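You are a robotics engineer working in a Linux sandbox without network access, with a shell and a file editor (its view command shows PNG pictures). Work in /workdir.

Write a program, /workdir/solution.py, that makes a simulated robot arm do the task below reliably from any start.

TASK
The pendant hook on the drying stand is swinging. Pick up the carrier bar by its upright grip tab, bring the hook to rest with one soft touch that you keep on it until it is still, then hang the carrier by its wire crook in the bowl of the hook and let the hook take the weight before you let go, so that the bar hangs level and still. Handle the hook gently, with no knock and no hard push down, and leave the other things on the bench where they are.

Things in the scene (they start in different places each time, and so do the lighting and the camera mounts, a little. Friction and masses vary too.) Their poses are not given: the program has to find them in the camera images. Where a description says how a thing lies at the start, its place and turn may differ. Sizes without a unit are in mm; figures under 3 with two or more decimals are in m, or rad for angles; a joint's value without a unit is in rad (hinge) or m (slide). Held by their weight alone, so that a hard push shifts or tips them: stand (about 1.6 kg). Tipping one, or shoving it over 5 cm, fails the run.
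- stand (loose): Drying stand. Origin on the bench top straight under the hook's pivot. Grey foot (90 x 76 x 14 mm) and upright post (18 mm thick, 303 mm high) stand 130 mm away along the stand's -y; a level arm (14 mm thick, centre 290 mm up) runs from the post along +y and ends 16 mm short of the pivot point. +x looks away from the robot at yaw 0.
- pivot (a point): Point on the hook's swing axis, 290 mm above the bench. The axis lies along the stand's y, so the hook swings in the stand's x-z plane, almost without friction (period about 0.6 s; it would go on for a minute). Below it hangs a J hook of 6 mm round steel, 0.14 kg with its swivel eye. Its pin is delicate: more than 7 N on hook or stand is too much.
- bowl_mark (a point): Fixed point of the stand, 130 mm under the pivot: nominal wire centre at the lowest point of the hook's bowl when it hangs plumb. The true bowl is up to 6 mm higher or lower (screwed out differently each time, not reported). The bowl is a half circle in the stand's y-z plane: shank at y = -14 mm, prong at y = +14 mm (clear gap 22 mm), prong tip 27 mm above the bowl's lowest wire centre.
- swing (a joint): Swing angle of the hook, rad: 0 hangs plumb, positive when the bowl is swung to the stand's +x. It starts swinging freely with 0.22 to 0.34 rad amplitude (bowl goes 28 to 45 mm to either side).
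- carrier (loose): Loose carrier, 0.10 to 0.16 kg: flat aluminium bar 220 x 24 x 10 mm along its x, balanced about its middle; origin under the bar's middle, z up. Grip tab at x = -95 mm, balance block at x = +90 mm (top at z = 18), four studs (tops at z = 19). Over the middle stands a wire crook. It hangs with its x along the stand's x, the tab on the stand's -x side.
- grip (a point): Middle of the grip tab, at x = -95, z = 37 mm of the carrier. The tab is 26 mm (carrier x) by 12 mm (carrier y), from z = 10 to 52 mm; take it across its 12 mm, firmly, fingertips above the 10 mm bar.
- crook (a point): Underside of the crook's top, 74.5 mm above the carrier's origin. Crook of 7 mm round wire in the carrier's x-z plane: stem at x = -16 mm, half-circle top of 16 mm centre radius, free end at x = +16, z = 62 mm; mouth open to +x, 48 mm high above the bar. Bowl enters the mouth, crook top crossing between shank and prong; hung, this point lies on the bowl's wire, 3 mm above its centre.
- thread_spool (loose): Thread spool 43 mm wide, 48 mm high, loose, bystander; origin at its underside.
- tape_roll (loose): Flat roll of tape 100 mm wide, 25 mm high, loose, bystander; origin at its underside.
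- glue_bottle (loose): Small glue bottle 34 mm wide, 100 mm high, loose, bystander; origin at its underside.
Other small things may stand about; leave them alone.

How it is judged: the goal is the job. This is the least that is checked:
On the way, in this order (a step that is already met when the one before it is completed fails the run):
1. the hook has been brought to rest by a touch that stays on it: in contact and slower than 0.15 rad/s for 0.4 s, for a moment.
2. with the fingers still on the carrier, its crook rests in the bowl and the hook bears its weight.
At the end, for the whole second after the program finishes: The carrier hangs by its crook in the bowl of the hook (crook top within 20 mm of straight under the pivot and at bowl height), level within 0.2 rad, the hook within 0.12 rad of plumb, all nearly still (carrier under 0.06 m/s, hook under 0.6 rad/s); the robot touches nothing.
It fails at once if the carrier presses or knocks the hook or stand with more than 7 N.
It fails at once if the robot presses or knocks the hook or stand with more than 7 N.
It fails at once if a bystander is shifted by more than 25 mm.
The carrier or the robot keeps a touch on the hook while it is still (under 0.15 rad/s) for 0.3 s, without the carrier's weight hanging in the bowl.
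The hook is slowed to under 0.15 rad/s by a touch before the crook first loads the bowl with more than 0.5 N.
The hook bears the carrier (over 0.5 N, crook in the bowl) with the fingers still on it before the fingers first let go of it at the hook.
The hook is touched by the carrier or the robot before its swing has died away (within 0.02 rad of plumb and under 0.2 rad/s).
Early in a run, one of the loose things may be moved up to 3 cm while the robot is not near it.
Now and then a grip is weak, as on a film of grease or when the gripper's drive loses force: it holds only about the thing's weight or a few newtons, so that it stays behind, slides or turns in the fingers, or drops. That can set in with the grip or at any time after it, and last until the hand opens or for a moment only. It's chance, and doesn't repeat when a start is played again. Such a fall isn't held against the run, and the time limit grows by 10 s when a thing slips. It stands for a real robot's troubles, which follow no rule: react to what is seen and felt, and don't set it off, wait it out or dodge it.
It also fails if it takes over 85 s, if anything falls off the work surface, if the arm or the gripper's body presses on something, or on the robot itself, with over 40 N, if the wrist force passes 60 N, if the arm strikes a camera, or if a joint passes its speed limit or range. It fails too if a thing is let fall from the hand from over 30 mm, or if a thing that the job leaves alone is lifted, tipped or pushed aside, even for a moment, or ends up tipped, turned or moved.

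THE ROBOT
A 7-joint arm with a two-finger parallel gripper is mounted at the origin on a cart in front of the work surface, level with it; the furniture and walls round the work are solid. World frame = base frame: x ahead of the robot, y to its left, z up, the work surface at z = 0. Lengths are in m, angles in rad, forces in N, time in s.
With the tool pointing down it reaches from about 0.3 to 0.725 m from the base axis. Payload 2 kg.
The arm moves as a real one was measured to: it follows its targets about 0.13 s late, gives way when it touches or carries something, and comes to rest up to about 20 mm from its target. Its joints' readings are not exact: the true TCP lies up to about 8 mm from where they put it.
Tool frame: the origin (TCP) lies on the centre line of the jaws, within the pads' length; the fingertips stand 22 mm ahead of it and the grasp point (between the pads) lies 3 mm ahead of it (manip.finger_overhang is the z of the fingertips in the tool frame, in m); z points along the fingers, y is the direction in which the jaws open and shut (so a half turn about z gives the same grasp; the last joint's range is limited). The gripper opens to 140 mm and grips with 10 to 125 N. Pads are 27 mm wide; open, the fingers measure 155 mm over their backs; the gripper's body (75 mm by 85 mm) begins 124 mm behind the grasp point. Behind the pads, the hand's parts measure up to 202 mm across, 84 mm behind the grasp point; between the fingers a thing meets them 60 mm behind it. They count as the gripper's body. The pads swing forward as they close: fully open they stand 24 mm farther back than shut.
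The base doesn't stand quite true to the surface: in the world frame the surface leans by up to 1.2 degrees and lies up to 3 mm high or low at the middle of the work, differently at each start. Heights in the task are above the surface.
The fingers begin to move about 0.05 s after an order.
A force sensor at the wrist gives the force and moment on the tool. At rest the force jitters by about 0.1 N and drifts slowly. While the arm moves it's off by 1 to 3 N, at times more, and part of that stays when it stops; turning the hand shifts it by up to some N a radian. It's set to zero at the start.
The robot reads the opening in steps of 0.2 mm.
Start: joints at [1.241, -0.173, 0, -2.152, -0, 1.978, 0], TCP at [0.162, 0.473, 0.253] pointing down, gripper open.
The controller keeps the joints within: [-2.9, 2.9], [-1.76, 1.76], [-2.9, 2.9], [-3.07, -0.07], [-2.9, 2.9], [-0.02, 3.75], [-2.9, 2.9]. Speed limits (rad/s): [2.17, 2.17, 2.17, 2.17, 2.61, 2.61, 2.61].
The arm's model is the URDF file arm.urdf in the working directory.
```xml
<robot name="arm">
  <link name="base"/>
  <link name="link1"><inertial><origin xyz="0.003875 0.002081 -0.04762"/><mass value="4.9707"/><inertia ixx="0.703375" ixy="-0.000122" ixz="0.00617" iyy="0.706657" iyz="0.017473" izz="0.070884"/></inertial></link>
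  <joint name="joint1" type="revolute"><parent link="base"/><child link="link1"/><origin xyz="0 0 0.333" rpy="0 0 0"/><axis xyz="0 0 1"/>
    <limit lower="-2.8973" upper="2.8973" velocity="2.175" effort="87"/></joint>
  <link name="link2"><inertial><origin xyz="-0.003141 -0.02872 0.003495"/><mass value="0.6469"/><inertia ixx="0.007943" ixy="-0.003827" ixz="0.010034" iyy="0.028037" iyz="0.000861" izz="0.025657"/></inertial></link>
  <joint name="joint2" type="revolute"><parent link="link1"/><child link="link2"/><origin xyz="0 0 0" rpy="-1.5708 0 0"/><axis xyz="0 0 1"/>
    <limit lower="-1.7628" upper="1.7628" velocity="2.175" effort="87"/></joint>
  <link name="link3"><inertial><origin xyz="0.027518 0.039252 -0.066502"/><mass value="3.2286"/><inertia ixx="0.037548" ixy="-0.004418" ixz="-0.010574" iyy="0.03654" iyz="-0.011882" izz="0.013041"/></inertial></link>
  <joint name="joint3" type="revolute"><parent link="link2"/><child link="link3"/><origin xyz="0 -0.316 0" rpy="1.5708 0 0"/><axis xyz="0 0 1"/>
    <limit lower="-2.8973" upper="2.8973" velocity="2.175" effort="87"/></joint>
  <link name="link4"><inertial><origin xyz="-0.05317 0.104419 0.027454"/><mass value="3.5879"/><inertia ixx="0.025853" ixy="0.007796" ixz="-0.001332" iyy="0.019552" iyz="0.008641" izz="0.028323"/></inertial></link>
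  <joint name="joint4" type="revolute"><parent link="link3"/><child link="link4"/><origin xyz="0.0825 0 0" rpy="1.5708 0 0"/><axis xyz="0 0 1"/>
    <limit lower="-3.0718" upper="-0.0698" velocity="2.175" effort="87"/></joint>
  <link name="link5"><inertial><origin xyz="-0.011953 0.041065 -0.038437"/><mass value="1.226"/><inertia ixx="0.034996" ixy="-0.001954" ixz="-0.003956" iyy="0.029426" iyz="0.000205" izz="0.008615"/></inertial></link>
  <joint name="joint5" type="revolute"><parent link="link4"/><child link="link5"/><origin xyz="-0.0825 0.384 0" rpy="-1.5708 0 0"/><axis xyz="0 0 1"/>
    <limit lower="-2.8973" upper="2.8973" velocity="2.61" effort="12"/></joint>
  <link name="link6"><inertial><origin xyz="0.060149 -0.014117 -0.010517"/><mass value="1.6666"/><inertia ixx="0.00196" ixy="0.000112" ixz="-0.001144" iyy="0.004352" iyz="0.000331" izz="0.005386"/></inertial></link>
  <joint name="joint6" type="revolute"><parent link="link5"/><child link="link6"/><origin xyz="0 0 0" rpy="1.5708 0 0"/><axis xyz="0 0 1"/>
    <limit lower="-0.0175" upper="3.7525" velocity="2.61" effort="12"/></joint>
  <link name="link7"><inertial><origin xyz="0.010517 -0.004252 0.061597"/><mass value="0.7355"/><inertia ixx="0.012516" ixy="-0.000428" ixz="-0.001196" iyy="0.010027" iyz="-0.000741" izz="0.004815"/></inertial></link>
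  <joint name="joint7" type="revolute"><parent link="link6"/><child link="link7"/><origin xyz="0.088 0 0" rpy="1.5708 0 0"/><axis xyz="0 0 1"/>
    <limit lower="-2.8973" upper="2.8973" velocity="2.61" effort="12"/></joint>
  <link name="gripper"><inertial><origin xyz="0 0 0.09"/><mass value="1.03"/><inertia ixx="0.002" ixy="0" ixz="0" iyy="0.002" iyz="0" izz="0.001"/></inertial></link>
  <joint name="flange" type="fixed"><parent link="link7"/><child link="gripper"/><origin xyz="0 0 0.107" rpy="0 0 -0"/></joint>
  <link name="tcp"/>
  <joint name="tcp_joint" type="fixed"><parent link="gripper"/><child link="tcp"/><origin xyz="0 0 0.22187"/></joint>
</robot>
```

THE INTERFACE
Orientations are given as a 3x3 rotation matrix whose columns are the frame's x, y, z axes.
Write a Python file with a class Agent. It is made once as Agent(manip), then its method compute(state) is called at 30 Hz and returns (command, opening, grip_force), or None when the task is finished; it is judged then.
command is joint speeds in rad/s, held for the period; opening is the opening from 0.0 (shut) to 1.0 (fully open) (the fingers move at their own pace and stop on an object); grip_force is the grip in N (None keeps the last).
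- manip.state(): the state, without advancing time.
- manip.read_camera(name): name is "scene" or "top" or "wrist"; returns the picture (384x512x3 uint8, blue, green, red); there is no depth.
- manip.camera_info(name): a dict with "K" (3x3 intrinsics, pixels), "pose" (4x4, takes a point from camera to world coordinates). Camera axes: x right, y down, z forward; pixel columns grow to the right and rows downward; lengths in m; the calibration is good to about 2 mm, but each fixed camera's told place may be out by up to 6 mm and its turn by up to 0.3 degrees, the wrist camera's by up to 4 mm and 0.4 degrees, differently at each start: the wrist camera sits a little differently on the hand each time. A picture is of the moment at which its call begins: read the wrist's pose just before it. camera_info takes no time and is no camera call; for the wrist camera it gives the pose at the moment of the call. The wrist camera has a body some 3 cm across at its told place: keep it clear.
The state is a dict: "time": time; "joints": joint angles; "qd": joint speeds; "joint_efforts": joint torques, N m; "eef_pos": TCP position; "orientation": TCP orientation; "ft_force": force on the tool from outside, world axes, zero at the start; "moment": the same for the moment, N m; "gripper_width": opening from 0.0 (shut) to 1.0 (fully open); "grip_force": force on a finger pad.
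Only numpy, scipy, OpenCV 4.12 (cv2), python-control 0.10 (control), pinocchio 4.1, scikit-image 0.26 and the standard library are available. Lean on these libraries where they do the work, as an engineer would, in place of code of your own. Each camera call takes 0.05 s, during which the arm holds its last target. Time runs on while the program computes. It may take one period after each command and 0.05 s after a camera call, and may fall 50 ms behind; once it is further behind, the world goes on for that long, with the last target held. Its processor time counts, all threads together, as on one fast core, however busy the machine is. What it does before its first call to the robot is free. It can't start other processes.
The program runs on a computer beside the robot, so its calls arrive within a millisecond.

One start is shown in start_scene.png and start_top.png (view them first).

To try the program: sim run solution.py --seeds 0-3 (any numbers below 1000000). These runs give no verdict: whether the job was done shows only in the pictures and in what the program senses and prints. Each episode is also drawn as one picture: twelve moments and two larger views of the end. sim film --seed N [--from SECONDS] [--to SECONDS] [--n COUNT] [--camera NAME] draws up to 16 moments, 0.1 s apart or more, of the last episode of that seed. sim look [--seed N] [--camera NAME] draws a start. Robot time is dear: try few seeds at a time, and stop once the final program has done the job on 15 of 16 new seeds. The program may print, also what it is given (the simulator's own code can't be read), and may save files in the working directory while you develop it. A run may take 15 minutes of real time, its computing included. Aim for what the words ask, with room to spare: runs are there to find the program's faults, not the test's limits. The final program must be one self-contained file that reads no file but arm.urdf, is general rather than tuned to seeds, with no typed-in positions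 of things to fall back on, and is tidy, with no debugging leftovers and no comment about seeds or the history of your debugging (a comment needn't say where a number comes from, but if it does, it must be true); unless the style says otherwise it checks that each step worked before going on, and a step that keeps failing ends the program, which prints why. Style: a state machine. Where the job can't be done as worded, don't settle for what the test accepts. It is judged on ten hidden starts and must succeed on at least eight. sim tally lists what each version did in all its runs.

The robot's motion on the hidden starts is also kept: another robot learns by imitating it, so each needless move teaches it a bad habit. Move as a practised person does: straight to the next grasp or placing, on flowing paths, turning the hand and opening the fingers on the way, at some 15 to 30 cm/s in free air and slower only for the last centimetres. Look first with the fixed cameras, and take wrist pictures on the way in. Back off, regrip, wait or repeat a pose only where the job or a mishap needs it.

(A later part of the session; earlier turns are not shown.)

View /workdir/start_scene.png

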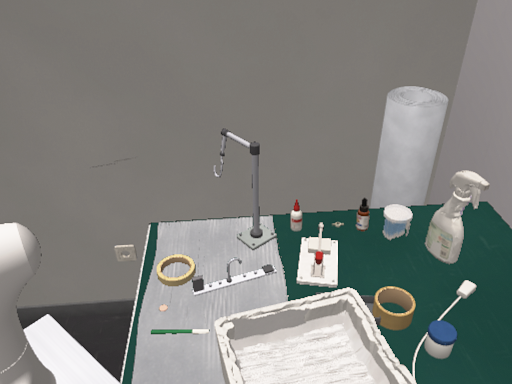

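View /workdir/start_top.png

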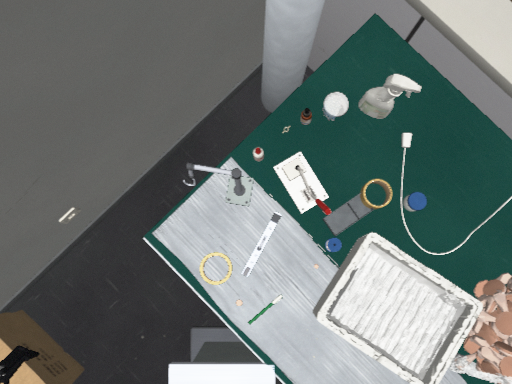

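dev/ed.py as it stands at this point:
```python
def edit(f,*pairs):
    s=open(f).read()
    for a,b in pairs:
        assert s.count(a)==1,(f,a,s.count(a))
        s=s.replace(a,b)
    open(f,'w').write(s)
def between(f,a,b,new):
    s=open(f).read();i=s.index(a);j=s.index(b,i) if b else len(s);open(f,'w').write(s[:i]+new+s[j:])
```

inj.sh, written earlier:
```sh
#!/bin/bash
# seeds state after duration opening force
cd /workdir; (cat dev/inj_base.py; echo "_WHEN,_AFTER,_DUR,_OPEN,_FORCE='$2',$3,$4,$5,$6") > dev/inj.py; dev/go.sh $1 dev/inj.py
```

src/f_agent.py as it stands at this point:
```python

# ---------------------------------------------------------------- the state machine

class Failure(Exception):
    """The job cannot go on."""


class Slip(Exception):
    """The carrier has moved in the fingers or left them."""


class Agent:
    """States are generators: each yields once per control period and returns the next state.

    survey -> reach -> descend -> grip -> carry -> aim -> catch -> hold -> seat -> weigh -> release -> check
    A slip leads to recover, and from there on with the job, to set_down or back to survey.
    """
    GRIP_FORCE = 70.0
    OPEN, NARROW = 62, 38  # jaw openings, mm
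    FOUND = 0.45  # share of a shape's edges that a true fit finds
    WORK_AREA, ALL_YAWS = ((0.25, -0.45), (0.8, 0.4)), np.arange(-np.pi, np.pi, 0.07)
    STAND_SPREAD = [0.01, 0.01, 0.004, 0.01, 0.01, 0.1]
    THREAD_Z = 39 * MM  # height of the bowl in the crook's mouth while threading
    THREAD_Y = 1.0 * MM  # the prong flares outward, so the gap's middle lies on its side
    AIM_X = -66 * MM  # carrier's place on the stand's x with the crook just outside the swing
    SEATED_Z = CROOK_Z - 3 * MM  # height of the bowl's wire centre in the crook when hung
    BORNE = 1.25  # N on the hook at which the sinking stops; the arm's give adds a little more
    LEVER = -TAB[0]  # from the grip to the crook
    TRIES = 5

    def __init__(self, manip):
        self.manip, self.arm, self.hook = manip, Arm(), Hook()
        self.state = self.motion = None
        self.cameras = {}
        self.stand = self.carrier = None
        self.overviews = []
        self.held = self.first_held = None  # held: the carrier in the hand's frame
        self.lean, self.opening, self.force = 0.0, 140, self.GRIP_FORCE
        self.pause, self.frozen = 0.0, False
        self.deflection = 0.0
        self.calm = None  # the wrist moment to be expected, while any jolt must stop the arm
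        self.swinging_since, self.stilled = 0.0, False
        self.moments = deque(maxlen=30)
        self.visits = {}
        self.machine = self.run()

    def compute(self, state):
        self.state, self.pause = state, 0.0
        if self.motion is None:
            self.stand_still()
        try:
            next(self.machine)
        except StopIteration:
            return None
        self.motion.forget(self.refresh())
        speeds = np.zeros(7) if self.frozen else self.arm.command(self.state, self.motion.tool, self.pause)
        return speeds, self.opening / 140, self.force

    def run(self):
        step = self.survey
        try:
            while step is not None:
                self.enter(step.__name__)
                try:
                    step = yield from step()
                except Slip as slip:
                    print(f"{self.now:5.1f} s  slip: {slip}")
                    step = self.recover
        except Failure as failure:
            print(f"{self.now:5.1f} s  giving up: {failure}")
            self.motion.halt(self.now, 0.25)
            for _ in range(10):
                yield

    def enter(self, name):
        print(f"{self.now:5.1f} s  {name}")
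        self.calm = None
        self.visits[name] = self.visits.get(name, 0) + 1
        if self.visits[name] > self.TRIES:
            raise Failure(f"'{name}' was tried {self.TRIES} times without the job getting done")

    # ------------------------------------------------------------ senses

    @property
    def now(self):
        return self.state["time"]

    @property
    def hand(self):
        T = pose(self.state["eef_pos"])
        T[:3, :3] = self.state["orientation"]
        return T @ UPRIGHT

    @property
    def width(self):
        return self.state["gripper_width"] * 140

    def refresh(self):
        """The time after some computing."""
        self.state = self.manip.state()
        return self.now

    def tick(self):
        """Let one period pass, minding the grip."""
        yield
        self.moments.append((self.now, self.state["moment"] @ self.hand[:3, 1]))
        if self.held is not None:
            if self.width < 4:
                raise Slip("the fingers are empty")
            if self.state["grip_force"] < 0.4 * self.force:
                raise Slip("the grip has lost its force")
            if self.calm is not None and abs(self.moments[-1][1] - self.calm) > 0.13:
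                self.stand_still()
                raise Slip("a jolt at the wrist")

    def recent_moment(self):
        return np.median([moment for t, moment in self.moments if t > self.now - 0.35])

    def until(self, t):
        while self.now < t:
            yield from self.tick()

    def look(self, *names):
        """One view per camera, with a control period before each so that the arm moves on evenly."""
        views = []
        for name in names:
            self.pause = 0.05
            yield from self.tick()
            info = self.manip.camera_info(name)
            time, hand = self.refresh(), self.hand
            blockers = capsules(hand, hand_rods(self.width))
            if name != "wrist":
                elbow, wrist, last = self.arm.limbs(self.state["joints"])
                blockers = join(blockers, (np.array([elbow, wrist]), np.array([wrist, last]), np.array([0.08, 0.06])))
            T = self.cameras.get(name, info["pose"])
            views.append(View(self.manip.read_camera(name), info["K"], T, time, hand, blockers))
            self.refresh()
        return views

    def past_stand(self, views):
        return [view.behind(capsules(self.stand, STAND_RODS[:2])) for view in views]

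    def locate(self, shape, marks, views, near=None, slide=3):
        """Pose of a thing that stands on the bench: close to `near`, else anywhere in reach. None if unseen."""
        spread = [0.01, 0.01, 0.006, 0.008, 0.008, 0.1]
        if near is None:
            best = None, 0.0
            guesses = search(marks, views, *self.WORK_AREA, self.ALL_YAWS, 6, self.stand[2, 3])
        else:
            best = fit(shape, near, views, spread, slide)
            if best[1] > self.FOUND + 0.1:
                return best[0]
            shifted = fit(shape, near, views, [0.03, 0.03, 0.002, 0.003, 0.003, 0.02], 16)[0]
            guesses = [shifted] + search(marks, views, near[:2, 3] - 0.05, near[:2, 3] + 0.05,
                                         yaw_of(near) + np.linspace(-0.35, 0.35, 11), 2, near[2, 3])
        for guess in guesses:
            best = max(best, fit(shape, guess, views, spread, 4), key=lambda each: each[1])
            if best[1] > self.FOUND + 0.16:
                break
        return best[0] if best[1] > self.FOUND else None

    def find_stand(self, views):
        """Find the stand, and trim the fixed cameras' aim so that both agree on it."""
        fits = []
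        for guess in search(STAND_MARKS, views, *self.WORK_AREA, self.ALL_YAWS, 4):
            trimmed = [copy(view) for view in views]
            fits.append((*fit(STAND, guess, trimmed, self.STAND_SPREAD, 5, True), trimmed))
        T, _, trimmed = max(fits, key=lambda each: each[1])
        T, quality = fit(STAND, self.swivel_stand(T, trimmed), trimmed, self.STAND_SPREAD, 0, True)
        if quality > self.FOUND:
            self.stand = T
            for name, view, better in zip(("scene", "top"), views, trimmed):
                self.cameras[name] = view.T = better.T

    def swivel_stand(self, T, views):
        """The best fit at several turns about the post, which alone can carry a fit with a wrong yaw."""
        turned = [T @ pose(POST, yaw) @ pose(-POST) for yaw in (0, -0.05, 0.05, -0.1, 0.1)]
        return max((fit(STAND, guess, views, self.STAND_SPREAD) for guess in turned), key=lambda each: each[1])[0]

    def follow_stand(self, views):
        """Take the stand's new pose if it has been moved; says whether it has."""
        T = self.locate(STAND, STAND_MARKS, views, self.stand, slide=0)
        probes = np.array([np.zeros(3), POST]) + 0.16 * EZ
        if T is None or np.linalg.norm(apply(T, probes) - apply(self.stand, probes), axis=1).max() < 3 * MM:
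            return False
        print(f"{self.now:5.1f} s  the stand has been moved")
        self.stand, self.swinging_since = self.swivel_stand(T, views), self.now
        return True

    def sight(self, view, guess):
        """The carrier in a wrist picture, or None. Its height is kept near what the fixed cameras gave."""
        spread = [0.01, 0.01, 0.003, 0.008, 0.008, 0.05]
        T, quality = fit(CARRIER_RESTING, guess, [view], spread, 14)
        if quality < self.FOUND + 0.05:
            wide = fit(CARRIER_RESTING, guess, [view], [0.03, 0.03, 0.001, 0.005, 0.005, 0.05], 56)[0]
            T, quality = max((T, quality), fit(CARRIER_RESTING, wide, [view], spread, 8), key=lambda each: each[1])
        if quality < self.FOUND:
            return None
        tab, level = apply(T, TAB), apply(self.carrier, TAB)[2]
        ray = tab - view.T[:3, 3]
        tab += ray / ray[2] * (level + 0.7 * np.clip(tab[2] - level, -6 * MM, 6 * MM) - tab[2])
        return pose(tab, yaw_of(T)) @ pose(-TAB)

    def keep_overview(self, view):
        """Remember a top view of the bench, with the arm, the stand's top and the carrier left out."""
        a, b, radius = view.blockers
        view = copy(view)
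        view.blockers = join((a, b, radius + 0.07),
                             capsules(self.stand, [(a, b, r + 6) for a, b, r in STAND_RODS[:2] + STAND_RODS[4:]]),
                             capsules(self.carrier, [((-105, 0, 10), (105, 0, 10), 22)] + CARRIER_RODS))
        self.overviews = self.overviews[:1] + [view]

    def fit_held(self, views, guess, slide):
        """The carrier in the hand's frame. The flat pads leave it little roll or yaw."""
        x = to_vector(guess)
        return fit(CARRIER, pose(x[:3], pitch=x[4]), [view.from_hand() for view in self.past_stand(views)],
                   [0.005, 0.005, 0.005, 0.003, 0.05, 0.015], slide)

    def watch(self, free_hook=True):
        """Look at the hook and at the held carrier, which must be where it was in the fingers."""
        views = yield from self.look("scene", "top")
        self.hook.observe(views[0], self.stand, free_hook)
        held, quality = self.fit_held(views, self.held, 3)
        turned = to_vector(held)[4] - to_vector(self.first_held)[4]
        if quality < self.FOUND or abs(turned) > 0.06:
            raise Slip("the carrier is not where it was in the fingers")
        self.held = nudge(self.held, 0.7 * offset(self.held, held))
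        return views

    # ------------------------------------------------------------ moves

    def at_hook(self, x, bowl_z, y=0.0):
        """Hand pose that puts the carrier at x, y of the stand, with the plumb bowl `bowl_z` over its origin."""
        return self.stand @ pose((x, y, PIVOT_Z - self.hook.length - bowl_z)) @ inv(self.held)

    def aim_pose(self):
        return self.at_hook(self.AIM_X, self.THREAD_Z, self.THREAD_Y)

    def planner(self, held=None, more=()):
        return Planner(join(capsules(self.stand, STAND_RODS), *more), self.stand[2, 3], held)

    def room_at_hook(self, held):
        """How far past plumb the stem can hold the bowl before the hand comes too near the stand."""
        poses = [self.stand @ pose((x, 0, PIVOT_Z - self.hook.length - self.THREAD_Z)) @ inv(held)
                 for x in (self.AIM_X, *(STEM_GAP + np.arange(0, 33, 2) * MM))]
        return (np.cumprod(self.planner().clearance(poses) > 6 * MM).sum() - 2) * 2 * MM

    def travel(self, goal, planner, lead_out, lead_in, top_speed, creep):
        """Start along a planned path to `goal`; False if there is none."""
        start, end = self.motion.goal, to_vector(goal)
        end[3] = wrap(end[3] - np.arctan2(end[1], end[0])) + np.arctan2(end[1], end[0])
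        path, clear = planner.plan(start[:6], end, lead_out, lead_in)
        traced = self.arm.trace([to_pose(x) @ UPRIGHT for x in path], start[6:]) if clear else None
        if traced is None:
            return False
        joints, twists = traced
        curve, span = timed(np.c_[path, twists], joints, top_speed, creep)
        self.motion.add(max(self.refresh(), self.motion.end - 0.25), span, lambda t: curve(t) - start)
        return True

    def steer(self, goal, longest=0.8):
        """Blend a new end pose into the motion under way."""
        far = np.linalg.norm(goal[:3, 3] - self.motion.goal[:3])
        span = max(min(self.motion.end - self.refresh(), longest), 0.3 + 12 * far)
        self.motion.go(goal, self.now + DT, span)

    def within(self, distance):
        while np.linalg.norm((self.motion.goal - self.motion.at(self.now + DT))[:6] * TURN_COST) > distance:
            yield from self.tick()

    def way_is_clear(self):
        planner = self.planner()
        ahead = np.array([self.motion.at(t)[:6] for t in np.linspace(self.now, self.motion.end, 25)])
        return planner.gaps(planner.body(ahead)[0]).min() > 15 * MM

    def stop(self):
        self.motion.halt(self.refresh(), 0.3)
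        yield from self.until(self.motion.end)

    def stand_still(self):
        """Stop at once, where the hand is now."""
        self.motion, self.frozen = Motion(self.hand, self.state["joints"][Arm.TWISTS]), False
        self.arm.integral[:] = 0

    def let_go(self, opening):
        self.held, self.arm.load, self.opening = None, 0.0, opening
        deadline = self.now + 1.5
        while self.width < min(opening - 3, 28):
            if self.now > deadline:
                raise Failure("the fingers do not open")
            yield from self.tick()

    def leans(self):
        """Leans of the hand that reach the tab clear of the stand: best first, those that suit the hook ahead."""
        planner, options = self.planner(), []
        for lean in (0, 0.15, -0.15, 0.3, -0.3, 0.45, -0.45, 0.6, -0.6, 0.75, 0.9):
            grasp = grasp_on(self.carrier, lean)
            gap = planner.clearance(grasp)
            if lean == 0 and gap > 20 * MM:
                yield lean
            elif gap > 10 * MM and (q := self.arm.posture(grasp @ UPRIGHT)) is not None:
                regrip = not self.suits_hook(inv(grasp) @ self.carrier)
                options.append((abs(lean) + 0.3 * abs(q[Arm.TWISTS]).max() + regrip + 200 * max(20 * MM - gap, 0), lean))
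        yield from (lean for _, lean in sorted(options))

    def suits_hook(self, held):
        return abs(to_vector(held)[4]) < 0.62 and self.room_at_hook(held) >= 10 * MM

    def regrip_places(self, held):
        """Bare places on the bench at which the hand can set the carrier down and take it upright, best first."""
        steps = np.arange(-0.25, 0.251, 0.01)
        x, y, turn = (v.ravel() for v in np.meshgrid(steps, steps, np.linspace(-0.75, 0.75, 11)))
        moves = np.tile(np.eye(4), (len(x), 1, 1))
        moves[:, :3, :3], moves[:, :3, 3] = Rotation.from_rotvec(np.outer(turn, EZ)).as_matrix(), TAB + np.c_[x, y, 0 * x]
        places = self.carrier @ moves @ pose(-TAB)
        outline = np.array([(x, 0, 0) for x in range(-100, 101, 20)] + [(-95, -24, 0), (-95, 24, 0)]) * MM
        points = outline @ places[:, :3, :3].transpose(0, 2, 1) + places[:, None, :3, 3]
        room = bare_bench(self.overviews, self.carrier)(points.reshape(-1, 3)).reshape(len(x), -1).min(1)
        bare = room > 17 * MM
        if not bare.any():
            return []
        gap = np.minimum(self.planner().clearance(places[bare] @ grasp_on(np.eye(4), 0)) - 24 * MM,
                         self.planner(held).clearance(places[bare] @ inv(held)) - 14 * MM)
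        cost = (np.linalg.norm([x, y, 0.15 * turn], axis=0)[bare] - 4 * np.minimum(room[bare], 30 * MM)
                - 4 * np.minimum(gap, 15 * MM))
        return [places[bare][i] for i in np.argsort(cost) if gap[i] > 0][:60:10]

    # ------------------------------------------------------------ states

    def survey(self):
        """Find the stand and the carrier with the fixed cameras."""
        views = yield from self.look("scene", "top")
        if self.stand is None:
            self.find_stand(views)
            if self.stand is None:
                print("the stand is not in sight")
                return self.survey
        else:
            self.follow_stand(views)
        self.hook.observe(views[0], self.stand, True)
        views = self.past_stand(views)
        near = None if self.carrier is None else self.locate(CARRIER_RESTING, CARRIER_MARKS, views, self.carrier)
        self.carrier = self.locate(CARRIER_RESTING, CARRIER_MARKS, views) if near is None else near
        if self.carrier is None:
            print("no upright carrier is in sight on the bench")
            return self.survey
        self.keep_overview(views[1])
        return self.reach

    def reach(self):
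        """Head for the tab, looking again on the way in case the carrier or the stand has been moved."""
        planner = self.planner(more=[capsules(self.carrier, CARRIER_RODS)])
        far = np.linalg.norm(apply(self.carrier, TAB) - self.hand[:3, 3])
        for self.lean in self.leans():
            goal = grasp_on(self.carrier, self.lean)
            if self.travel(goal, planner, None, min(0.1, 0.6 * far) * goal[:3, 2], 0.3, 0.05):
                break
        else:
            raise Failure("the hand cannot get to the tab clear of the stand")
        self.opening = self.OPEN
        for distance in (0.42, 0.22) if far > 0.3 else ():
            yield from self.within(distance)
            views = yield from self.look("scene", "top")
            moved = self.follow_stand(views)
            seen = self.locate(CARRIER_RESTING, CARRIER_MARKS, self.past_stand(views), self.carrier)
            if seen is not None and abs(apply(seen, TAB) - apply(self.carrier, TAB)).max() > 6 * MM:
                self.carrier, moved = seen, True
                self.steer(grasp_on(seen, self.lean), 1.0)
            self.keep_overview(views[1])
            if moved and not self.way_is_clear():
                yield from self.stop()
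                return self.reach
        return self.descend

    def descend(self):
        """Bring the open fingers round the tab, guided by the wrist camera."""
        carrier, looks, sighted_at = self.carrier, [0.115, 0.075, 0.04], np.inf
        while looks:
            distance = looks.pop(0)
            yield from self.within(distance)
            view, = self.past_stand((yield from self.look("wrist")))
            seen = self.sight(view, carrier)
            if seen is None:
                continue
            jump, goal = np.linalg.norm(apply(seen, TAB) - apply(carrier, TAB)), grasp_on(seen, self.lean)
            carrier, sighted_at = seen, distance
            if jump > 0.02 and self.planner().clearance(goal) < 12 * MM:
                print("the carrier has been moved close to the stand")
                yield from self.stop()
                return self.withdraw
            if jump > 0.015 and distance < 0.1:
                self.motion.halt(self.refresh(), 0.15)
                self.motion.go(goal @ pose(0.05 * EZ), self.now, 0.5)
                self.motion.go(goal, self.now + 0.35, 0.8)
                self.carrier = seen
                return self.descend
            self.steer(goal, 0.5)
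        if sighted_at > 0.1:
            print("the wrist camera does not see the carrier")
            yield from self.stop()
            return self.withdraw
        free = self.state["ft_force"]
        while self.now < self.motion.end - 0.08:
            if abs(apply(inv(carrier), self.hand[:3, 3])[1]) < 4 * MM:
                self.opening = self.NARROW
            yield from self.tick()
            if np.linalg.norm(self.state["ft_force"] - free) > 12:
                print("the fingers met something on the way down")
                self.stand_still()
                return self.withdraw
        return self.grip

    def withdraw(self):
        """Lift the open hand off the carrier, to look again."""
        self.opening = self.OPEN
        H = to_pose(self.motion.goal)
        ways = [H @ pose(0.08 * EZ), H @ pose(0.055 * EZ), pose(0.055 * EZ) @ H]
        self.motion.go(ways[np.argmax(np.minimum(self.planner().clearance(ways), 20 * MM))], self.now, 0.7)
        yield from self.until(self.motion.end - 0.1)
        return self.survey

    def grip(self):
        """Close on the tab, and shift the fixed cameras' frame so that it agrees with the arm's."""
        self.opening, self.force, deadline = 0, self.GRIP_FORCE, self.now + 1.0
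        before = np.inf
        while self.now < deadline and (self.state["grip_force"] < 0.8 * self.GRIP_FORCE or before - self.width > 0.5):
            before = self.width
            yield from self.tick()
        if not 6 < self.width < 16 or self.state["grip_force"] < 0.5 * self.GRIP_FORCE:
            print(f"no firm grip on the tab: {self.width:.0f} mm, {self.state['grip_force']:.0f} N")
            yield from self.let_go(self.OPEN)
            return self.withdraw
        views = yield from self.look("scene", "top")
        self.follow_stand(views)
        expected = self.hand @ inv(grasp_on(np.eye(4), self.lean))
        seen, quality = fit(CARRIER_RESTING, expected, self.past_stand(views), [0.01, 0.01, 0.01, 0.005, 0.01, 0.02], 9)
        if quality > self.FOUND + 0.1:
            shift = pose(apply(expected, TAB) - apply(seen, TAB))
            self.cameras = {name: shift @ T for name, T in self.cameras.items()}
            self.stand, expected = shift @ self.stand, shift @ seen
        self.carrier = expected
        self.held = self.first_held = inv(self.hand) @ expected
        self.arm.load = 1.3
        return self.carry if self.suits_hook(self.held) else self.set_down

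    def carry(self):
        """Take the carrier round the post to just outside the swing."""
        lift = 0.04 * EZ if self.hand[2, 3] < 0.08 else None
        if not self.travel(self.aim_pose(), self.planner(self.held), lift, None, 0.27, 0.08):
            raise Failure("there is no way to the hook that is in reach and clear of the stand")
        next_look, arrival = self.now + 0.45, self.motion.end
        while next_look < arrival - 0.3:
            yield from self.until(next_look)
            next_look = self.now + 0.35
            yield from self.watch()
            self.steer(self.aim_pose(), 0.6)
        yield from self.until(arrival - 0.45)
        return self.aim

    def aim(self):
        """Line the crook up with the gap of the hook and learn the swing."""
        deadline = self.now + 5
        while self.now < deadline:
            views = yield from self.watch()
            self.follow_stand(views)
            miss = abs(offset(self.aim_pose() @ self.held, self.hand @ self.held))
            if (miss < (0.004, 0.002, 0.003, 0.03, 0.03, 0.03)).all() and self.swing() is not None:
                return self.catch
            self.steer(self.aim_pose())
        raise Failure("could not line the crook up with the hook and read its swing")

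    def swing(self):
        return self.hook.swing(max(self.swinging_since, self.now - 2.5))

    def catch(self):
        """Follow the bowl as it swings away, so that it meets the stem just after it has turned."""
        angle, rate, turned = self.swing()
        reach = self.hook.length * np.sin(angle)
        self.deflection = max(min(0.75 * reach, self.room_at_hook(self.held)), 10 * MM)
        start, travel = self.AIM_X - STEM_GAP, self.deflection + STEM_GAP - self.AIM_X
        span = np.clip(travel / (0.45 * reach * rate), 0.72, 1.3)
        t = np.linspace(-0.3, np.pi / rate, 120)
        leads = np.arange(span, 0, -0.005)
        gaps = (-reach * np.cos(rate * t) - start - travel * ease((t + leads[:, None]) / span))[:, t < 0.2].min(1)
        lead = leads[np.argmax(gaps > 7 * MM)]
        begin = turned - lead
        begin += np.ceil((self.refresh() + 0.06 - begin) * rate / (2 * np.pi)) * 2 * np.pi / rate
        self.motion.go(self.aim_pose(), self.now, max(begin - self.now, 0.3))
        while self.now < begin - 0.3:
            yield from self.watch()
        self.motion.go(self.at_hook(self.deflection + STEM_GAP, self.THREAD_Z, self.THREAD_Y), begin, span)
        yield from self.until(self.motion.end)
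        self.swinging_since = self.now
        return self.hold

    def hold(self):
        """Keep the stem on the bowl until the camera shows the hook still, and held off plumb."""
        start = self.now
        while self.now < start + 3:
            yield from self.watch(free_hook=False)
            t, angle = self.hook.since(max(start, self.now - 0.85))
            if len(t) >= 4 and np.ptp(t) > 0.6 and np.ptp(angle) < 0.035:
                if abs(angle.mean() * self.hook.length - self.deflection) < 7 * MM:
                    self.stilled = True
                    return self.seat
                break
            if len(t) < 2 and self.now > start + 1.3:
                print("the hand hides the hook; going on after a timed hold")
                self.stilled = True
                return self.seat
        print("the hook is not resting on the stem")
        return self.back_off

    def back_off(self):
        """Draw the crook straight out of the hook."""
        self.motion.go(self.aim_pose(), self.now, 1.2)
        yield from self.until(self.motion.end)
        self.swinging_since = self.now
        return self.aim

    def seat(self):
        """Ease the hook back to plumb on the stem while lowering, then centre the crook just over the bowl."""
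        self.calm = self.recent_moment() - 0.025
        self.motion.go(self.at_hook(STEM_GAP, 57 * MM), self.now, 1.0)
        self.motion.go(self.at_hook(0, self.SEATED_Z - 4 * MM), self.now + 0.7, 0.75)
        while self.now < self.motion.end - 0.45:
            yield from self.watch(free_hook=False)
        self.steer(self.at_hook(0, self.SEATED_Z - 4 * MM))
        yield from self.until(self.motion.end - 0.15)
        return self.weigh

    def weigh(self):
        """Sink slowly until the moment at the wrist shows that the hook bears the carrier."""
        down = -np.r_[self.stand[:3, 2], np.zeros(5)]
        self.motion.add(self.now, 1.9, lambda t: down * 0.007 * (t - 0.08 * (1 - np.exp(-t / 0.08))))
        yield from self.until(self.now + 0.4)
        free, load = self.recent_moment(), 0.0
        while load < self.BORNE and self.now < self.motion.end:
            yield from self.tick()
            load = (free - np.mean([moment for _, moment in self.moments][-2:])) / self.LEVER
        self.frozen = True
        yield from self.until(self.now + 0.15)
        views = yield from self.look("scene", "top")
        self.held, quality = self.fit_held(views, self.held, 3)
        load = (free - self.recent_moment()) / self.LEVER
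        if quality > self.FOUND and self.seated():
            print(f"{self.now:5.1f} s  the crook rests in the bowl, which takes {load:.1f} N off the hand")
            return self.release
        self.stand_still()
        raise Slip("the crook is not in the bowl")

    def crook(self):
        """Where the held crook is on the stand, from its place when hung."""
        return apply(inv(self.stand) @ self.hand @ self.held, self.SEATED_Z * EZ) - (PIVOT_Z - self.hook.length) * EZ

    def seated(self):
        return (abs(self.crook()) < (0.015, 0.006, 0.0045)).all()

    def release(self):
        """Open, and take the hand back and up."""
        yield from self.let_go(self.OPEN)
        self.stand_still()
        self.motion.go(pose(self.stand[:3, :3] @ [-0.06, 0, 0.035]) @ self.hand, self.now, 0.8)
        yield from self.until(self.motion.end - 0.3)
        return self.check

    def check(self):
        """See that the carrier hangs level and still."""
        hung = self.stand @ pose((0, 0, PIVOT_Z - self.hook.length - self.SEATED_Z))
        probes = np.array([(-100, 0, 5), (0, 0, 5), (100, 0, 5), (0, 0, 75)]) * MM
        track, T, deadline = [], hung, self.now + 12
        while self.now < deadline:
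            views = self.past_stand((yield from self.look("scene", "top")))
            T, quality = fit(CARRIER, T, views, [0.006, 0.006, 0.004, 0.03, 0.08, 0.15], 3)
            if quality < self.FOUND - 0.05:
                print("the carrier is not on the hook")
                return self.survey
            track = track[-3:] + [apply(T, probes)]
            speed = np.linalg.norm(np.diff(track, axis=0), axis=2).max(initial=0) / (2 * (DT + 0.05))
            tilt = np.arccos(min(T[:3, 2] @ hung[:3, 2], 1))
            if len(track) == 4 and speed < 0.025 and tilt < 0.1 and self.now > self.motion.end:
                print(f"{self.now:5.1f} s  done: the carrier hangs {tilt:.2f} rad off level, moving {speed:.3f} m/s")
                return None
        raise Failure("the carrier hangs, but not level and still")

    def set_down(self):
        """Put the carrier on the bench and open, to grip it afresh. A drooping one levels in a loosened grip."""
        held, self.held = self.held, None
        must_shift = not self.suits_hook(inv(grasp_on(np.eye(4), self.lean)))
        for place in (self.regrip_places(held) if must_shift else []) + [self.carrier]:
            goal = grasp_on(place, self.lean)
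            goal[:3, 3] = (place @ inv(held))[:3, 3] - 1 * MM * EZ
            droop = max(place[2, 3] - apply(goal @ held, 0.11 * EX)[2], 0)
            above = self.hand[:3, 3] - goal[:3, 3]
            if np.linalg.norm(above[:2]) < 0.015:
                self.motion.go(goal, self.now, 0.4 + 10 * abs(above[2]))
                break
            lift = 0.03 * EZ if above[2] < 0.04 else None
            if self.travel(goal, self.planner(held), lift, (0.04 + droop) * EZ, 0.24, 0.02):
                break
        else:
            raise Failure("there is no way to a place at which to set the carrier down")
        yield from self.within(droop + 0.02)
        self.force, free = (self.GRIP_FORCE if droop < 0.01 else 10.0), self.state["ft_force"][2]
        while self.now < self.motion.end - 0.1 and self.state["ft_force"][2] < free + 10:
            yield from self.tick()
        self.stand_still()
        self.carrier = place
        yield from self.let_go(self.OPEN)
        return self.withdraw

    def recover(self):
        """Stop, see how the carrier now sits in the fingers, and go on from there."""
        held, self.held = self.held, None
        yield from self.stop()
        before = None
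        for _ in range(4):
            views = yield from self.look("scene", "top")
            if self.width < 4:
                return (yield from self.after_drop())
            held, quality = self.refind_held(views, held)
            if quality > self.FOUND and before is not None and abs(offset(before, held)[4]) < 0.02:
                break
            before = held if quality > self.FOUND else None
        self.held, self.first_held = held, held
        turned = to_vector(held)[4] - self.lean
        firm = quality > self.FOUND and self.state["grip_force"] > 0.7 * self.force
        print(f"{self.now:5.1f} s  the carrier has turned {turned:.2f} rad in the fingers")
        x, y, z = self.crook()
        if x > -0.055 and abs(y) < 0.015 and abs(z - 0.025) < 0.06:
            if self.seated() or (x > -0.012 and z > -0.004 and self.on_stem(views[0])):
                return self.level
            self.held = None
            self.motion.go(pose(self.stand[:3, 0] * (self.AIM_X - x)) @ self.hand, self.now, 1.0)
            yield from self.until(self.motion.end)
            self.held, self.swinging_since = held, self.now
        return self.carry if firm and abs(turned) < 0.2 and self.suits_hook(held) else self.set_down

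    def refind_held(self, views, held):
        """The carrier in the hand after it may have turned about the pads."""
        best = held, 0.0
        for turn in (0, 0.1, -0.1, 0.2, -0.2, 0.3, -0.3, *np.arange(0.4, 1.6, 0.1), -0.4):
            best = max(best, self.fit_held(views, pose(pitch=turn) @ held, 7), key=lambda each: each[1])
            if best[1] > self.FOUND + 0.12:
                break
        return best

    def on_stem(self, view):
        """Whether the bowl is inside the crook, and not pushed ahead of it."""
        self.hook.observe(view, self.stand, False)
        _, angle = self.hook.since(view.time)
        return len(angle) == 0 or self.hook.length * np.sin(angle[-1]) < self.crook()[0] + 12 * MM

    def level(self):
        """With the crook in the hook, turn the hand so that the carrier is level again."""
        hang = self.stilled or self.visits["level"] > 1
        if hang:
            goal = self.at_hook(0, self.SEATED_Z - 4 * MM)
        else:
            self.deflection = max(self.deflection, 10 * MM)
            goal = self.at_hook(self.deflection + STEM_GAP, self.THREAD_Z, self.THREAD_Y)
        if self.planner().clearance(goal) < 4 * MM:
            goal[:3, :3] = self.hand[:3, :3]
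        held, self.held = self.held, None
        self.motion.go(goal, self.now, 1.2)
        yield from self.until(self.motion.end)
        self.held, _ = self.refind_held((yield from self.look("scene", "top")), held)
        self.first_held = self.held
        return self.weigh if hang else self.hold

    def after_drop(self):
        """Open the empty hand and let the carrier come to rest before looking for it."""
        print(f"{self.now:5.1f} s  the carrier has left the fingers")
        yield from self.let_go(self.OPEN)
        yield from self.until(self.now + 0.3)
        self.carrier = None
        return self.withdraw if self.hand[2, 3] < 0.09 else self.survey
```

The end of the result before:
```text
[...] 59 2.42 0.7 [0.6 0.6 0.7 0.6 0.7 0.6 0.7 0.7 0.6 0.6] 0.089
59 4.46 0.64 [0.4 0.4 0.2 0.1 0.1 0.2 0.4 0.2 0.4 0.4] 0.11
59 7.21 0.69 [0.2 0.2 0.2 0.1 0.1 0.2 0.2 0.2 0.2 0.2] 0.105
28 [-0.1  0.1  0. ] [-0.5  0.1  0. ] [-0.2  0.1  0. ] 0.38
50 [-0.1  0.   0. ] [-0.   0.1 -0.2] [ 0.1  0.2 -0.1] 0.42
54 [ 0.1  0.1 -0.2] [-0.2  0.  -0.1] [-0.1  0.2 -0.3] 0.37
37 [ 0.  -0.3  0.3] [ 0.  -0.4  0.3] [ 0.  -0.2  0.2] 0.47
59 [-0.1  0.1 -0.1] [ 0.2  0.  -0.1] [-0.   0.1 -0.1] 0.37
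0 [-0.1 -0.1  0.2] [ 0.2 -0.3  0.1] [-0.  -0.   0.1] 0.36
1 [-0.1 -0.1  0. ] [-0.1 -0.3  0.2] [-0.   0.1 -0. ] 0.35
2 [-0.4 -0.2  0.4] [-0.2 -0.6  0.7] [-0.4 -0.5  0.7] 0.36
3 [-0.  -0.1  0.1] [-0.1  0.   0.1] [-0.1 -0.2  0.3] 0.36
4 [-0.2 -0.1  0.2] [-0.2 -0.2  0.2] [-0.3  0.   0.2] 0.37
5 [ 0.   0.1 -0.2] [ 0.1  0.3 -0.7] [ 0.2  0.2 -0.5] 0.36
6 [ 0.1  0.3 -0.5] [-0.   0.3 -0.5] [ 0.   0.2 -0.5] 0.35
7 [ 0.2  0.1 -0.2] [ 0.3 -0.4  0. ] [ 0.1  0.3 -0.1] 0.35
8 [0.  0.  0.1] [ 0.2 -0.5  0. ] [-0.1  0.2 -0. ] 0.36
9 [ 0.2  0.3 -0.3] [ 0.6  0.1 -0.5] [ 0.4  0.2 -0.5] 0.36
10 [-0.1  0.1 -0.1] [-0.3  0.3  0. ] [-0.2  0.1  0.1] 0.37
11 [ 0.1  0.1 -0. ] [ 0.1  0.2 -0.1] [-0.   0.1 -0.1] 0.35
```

```bash
cd /workdir; python3 - <<'E'
import sys;sys.path.insert(0,'dev')
from ed import *
edit('src/f_agent.py',('''            yield from self.watch()
            self.steer(self.aim_pose(), 0.6)
''','''            if self.follow_stand((yield from self.watch())):
                yield from self.stop()
                return self.carry
            self.steer(self.aim_pose(), 0.6)
'''))
E
dev/inj.sh 13 carry 0.9 0.01 13 70; dev/inj.sh 14 carry 0.0 60 11.9 10;  dev/inj.sh 15 hold 0.3 0.05 12.3 70;  dev/inj.sh 16 seat 0.4 60 11.9 10
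```

```text

seed 13: ran (16.83 s, 0.65 s of it while the program computed)
  peaks : {'wrist_N': 5.56, 'joint_speed': 0.39} survey@0.0 reach@0.2 descend@3.0 descend@3.5 grip@4.6 carry@5.0
    INJECT 5.95
      6.5 s  slip: the carrier is not where it was in the fingers recover@6.5
      7.1 s  the carrier has turned 0.08 rad in the fingers carry@7.1 aim@8.2 catch@9.0 hold@10.6 seat@11.4 weigh@12.8
     14.1 s  the crook rests in the bowl, which takes 1.7 N off the hand release@14.1 check@14.8
     15.4 s  done: the carrier hangs 0.02 rad off level, moving 0.017 m/s
seed 13 drawn, picture: /workdir/pics/film_39_13.png
1 run

seed 14: ran (21.42 s, 1.12 s of it while the program computed)
  peaks : {'wrist_N': 4.76, 'joint_speed': 0.4} survey@0.0 reach@0.2 descend@2.8 grip@4.2 carry@4.6
    INJECT 4.67
      5.3 s  slip: the carrier is not where it was in the fingers recover@5.3
      6.1 s  the carrier has turned 0.52 rad in the fingers set_down@6.1 withdraw@8.9 survey@9.5 reach@9.6 descend@9.6 grip@10.8 carry@11.2 aim@13.0 catch@13.7 hold@15.2 seat@16.1 weigh@17.4
     18.7 s  the crook rests in the bowl, which takes 1.6 N off the hand release@18.7 check@19.4
     20.0 s  done: the carrier hangs 0.01 rad off level, moving 0.022 m/s
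seed 14 drawn, picture: /workdir/pics/film_40_14.png
1 run

seed 15: ran (17.08 s, 0.6 s of it while the program computed)
  peaks : {'wrist_N': 3.9, 'joint_speed': 0.36} survey@0.0 reach@0.2 descend@3.0 grip@4.3 carry@4.7 aim@6.5 catch@7.2 hold@8.4
    INJECT 8.7
      9.0 s  slip: the carrier is not where it was in the fingers recover@9.0
      9.7 s  the carrier has turned 0.09 rad in the fingers level@9.7 hold@11.1 seat@11.9 weigh@13.3
     14.4 s  the crook rests in the bowl, which takes 1.7 N off the hand release@14.4 check@15.0
     15.7 s  done: the carrier hangs 0.01 rad off level, moving 0.016 m/s
seed 15 drawn, picture: /workdir/pics/film_41_15.png
1 run

seed 16: ran (16.92 s, 0.62 s of it while the program computed)
  peaks : {'wrist_N': 4.54, 'joint_speed': 0.37} survey@0.0 reach@0.2 descend@2.8 grip@4.1 carry@4.5
      5.2 s  slip: the carrier is not where it was in the fingers recover@5.2
      5.9 s  the carrier has turned 0.11 rad in the fingers carry@5.9 aim@7.7 catch@8.2 hold@9.4 seat@10.2
    INJECT 10.64
     10.8 s  slip: a jolt at the wrist recover@10.8
     11.5 s  the carrier has turned 0.32 rad in the fingers level@11.5 weigh@12.9
     14.3 s  the crook rests in the bowl, which takes 1.4 N off the hand release@14.3 check@14.9
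     15.6 s  done: the carrier hangs 0.03 rad off level, moving 0.007 m/s
seed 16 drawn, picture: /workdir/pics/film_42_16.png
1 run
```

```bash
cd /workdir; python3 dev/show.py 16 4 15 | awk '$2>4.3' | head -40;  sim film --seed 14 --from 4.6 --to 9.4 --n 16
```

View /workdir/p.png

```text
18 4.40 STAND 2 [ 648.2  133.7   -5.1 -223.6    0.2   -6.6] 0.63
19 4.40 CARRIER_RESTING 2 [ 569.3 -112.2   -1.4 -358.2    7.8   -0.4] 0.73
20 5.10 CARRIER 2 [ 88.9  -0.6 -54.5   7.  104.3   0.4] 0.68
21 5.57 CARRIER 2 [ 88.9  -1.2 -55.1   4.2 100.9   0.9] 0.70
22 5.73 CARRIER 2 [ 89.   -1.1 -55.2  10.8 106.5   1.7] 0.68
23 6.42 CARRIER 2 [ 88.6  -2.3 -54.7  10.8 106.1   1.6] 0.69
24 6.42 STAND 2 [ 654.2  124.2   -2.8 -219.7    1.3   -6.7] 0.60
25 6.79 CARRIER 2 [ 88.4  -3.  -55.2   6.2  93.3   0.9] 0.64
26 6.79 STAND 2 [ 654.8  124.2   -2.7 -222.9    0.4   -6.5] 0.64
27 7.16 CARRIER 2 [ 87.5  -2.2 -56.4   3.6  91.5   0.6] 0.62
28 7.16 STAND 2 [ 654.5  124.2   -2.7 -220.4    0.6   -6.4] 0.64
29 7.53 CARRIER 2 [ 86.9  -1.7 -56.7   5.3  96.4   0.7] 0.66
30 7.53 STAND 2 [ 654.5  124.1   -2.7 -220.7    0.4   -6.5] 0.64
31 7.69 CARRIER 2 [ 86.9  -1.7 -56.8   1.9  95.    0.4] 0.65
32 7.69 STAND 2 [ 654.3  124.2   -2.7 -219.5    0.4   -6.3] 0.64
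33 7.86 CARRIER 2 [ 87.1  -1.6 -56.9   1.5  93.5   0.5] 0.67
34 7.86 STAND 2 [ 654.5  124.2   -2.6 -221.1    0.3   -6.4] 0.64
35 8.03 CARRIER 2 [ 87.1  -1.6 -56.8   5.2  95.2   0.7] 0.66
36 8.03 STAND 2 [ 654.4  124.    -2.5 -221.     0.2   -6.6] 0.64
37 8.19 CARRIER 2 [ 87.1  -1.6 -56.9   1.2  94.7   0.5] 0.66
38 9.43 CARRIER 2 [ 86.8  -0.2 -57.   -0.4  90.1  -0. ] 0.63
39 9.59 CARRIER 2 [ 86.9  -0.3 -57.    0.3  91.1  -0.1] 0.63
40 9.76 CARRIER 2 [ 86.8  -0.4 -56.7   4.5  91.5   0.3] 0.62
41 9.93 CARRIER 2 [ 86.8  -0.3 -56.9   6.   94.8   0.6] 0.62
42 10.09 CARRIER 2 [ 86.9  -0.3 -56.8   4.9  93.8   0.3] 0.63
43 10.26 CARRIER 2 [ 86.9  -0.2 -56.9   2.1  90.1  -0. ] 0.64
44 10.43 CARRIER 2 [ 86.9  -0.1 -57.    2.4  94.5  -0. ] 0.63
45 10.59 CARRIER 2 [ 87.   -0.6 -56.7   3.7  94.3   0.2] 0.63
46 11.18 CARRIER 2 [ 73.6  -3.  -70.7  18.  286.1   3.5] 0.47
47 11.18 CARRIER 2 [ 73.4  -1.1 -74.5   7.4 309.8   1.8] 0.57
48 11.18 CARRIER 2 [ 82.3  -5.6 -56.8 -11.3  95.2  -0.5] 0.25
49 11.18 CARRIER 2 [ 72.9  -0.5 -75.6   4.  318.    1.3] 0.60
50 11.39 CARRIER 2 [ 73.3  -0.4 -75.5   5.1 316.3   1.9] 0.60
51 12.76 CARRIER 2 [ 68.8  -1.3 -79.    8.3 366.2   3.1] 0.66
52 14.12 CARRIER 2 [ 73.5  -1.  -74.1   5.3 299.    1.9] 0.67
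53 14.93 CARRIER 2 [ 656.5  125.6   91.3 -231.1  -16.6   11.4] 0.66
54 15.09 CARRIER 2 [ 656.   124.8   91.8 -229.1  -19.     8.6] 0.68
55 15.26 CARRIER 2 [ 655.8  125.2   90.9 -227.5  -17.    12.6] 0.66
56 15.43 CARRIER 2 [ 655.9  125.8   91.  -230.   -11.1   18.8] 0.66
picture: /workdir/pics/part_3_14.png
```

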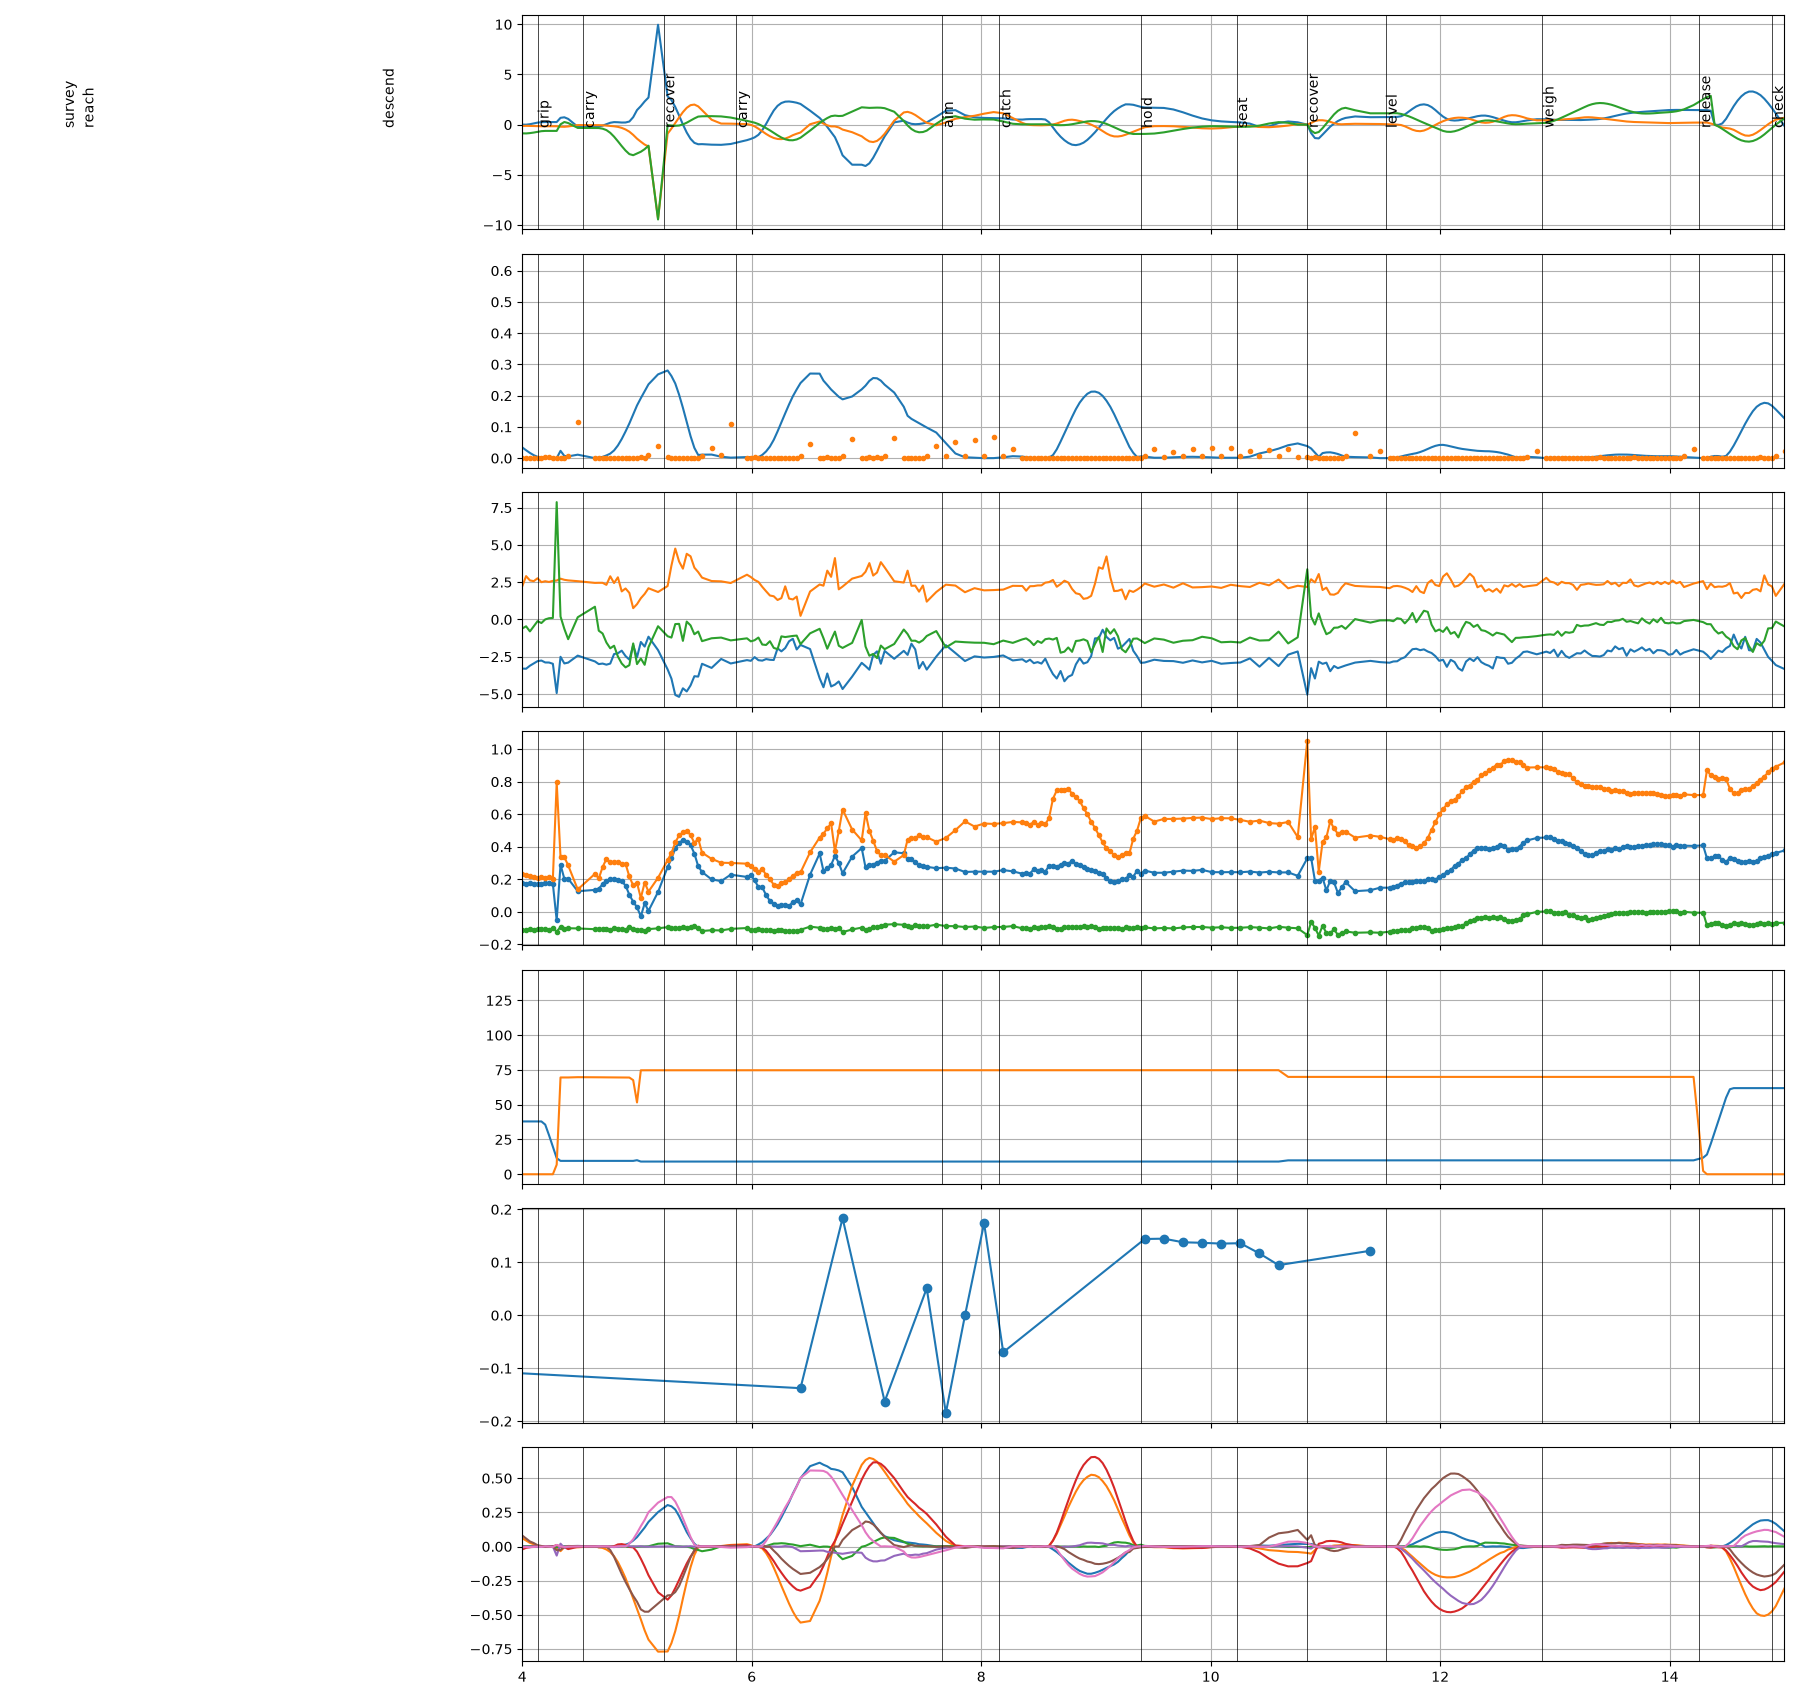

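```bash
cd /workdir; python3 - <<'E'
import sys;sys.path.insert(0,'dev')
from ed import *
edit('src/f_agent.py',('''        deadline = self.now + 5
        while self.now < deadline:
            views = yield from self.watch()
            self.follow_stand(views)
            miss''','''        deadline = self.now + 5
        self.follow_stand((yield from self.watch()))
        while self.now < deadline:
            miss'''),
('''            self.steer(self.aim_pose())
        raise''','''            self.steer(self.aim_pose())
            yield from self.watch()
        raise'''))
E
dev/inj.sh 17 carry 1.0 60 11.9 10;  dev/inj.sh 18 aim 0.4 60 11.9 10;  dev/inj.sh 19 hold 0.1 60 11.9 10
```

```text

seed 17: ran (13.69 s, 1.48 s of it while the program computed)
  peaks : {'wrist_N': 14.95, 'joint_speed': 0.35} survey@0.0 reach@0.2 descend@2.8 grip@4.1 carry@4.5
    INJECT 5.51
      6.0 s  slip: the carrier is not where it was in the fingers recover@6.0
      6.7 s  the carrier has turned 0.64 rad in the fingers set_down@6.7 withdraw@9.9 survey@10.5
    no upright carrier is in sight on the bench survey@10.7
    no upright carrier is in sight on the bench survey@11.1
    no upright carrier is in sight on the bench survey@11.5
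    no upright carrier is in sight on the bench survey@11.8
     11.8 s  giving up: 'survey' was tried 5 times without the job getting done
seed 17 drawn, picture: /workdir/pics/film_43_17.png
1 run

seed 18: ran (25.14 s, 1.68 s of it while the program computed)
  peaks : {'wrist_N': 7.44, 'joint_speed': 0.35} survey@0.0 reach@0.2 descend@2.7 grip@4.0 carry@4.4 aim@6.6
    INJECT 7.01 catch@7.1
      7.3 s  slip: the carrier is not where it was in the fingers recover@7.3
      8.2 s  the carrier has turned 0.76 rad in the fingers set_down@8.2 withdraw@12.0 survey@12.6 reach@12.8 descend@13.0 grip@15.0 carry@15.4 aim@17.2 catch@17.7 hold@19.1 seat@19.9 weigh@21.3
     22.4 s  the crook rests in the bowl, which takes 1.8 N off the hand release@22.4 check@23.1
     23.8 s  done: the carrier hangs 0.01 rad off level, moving 0.022 m/s
seed 18 drawn, picture: /workdir/pics/film_44_18.png
1 run

seed 19: ran (19.89 s, 0.88 s of it while the program computed)
  peaks : {'wrist_N': 4.32, 'joint_speed': 0.48} survey@0.0 reach@0.2 descend@2.9 grip@4.3 carry@4.7 aim@6.8 catch@7.5 hold@8.5
    INJECT 8.65
      9.0 s  slip: the carrier is not where it was in the fingers recover@9.0
      9.7 s  the carrier has turned 0.32 rad in the fingers level@9.7 hold@11.1 seat@11.9
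     12.3 s  slip: a jolt at the wrist recover@12.3
     13.1 s  the carrier has turned 0.62 rad in the fingers level@13.1 weigh@14.5
     16.7 s  the crook rests in the bowl, which takes -0.0 N off the hand release@16.7 check@17.3
     18.5 s  done: the carrier hangs 0.01 rad off level, moving 0.019 m/s
seed 19 drawn, picture: /workdir/pics/film_45_19.png
1 run
```

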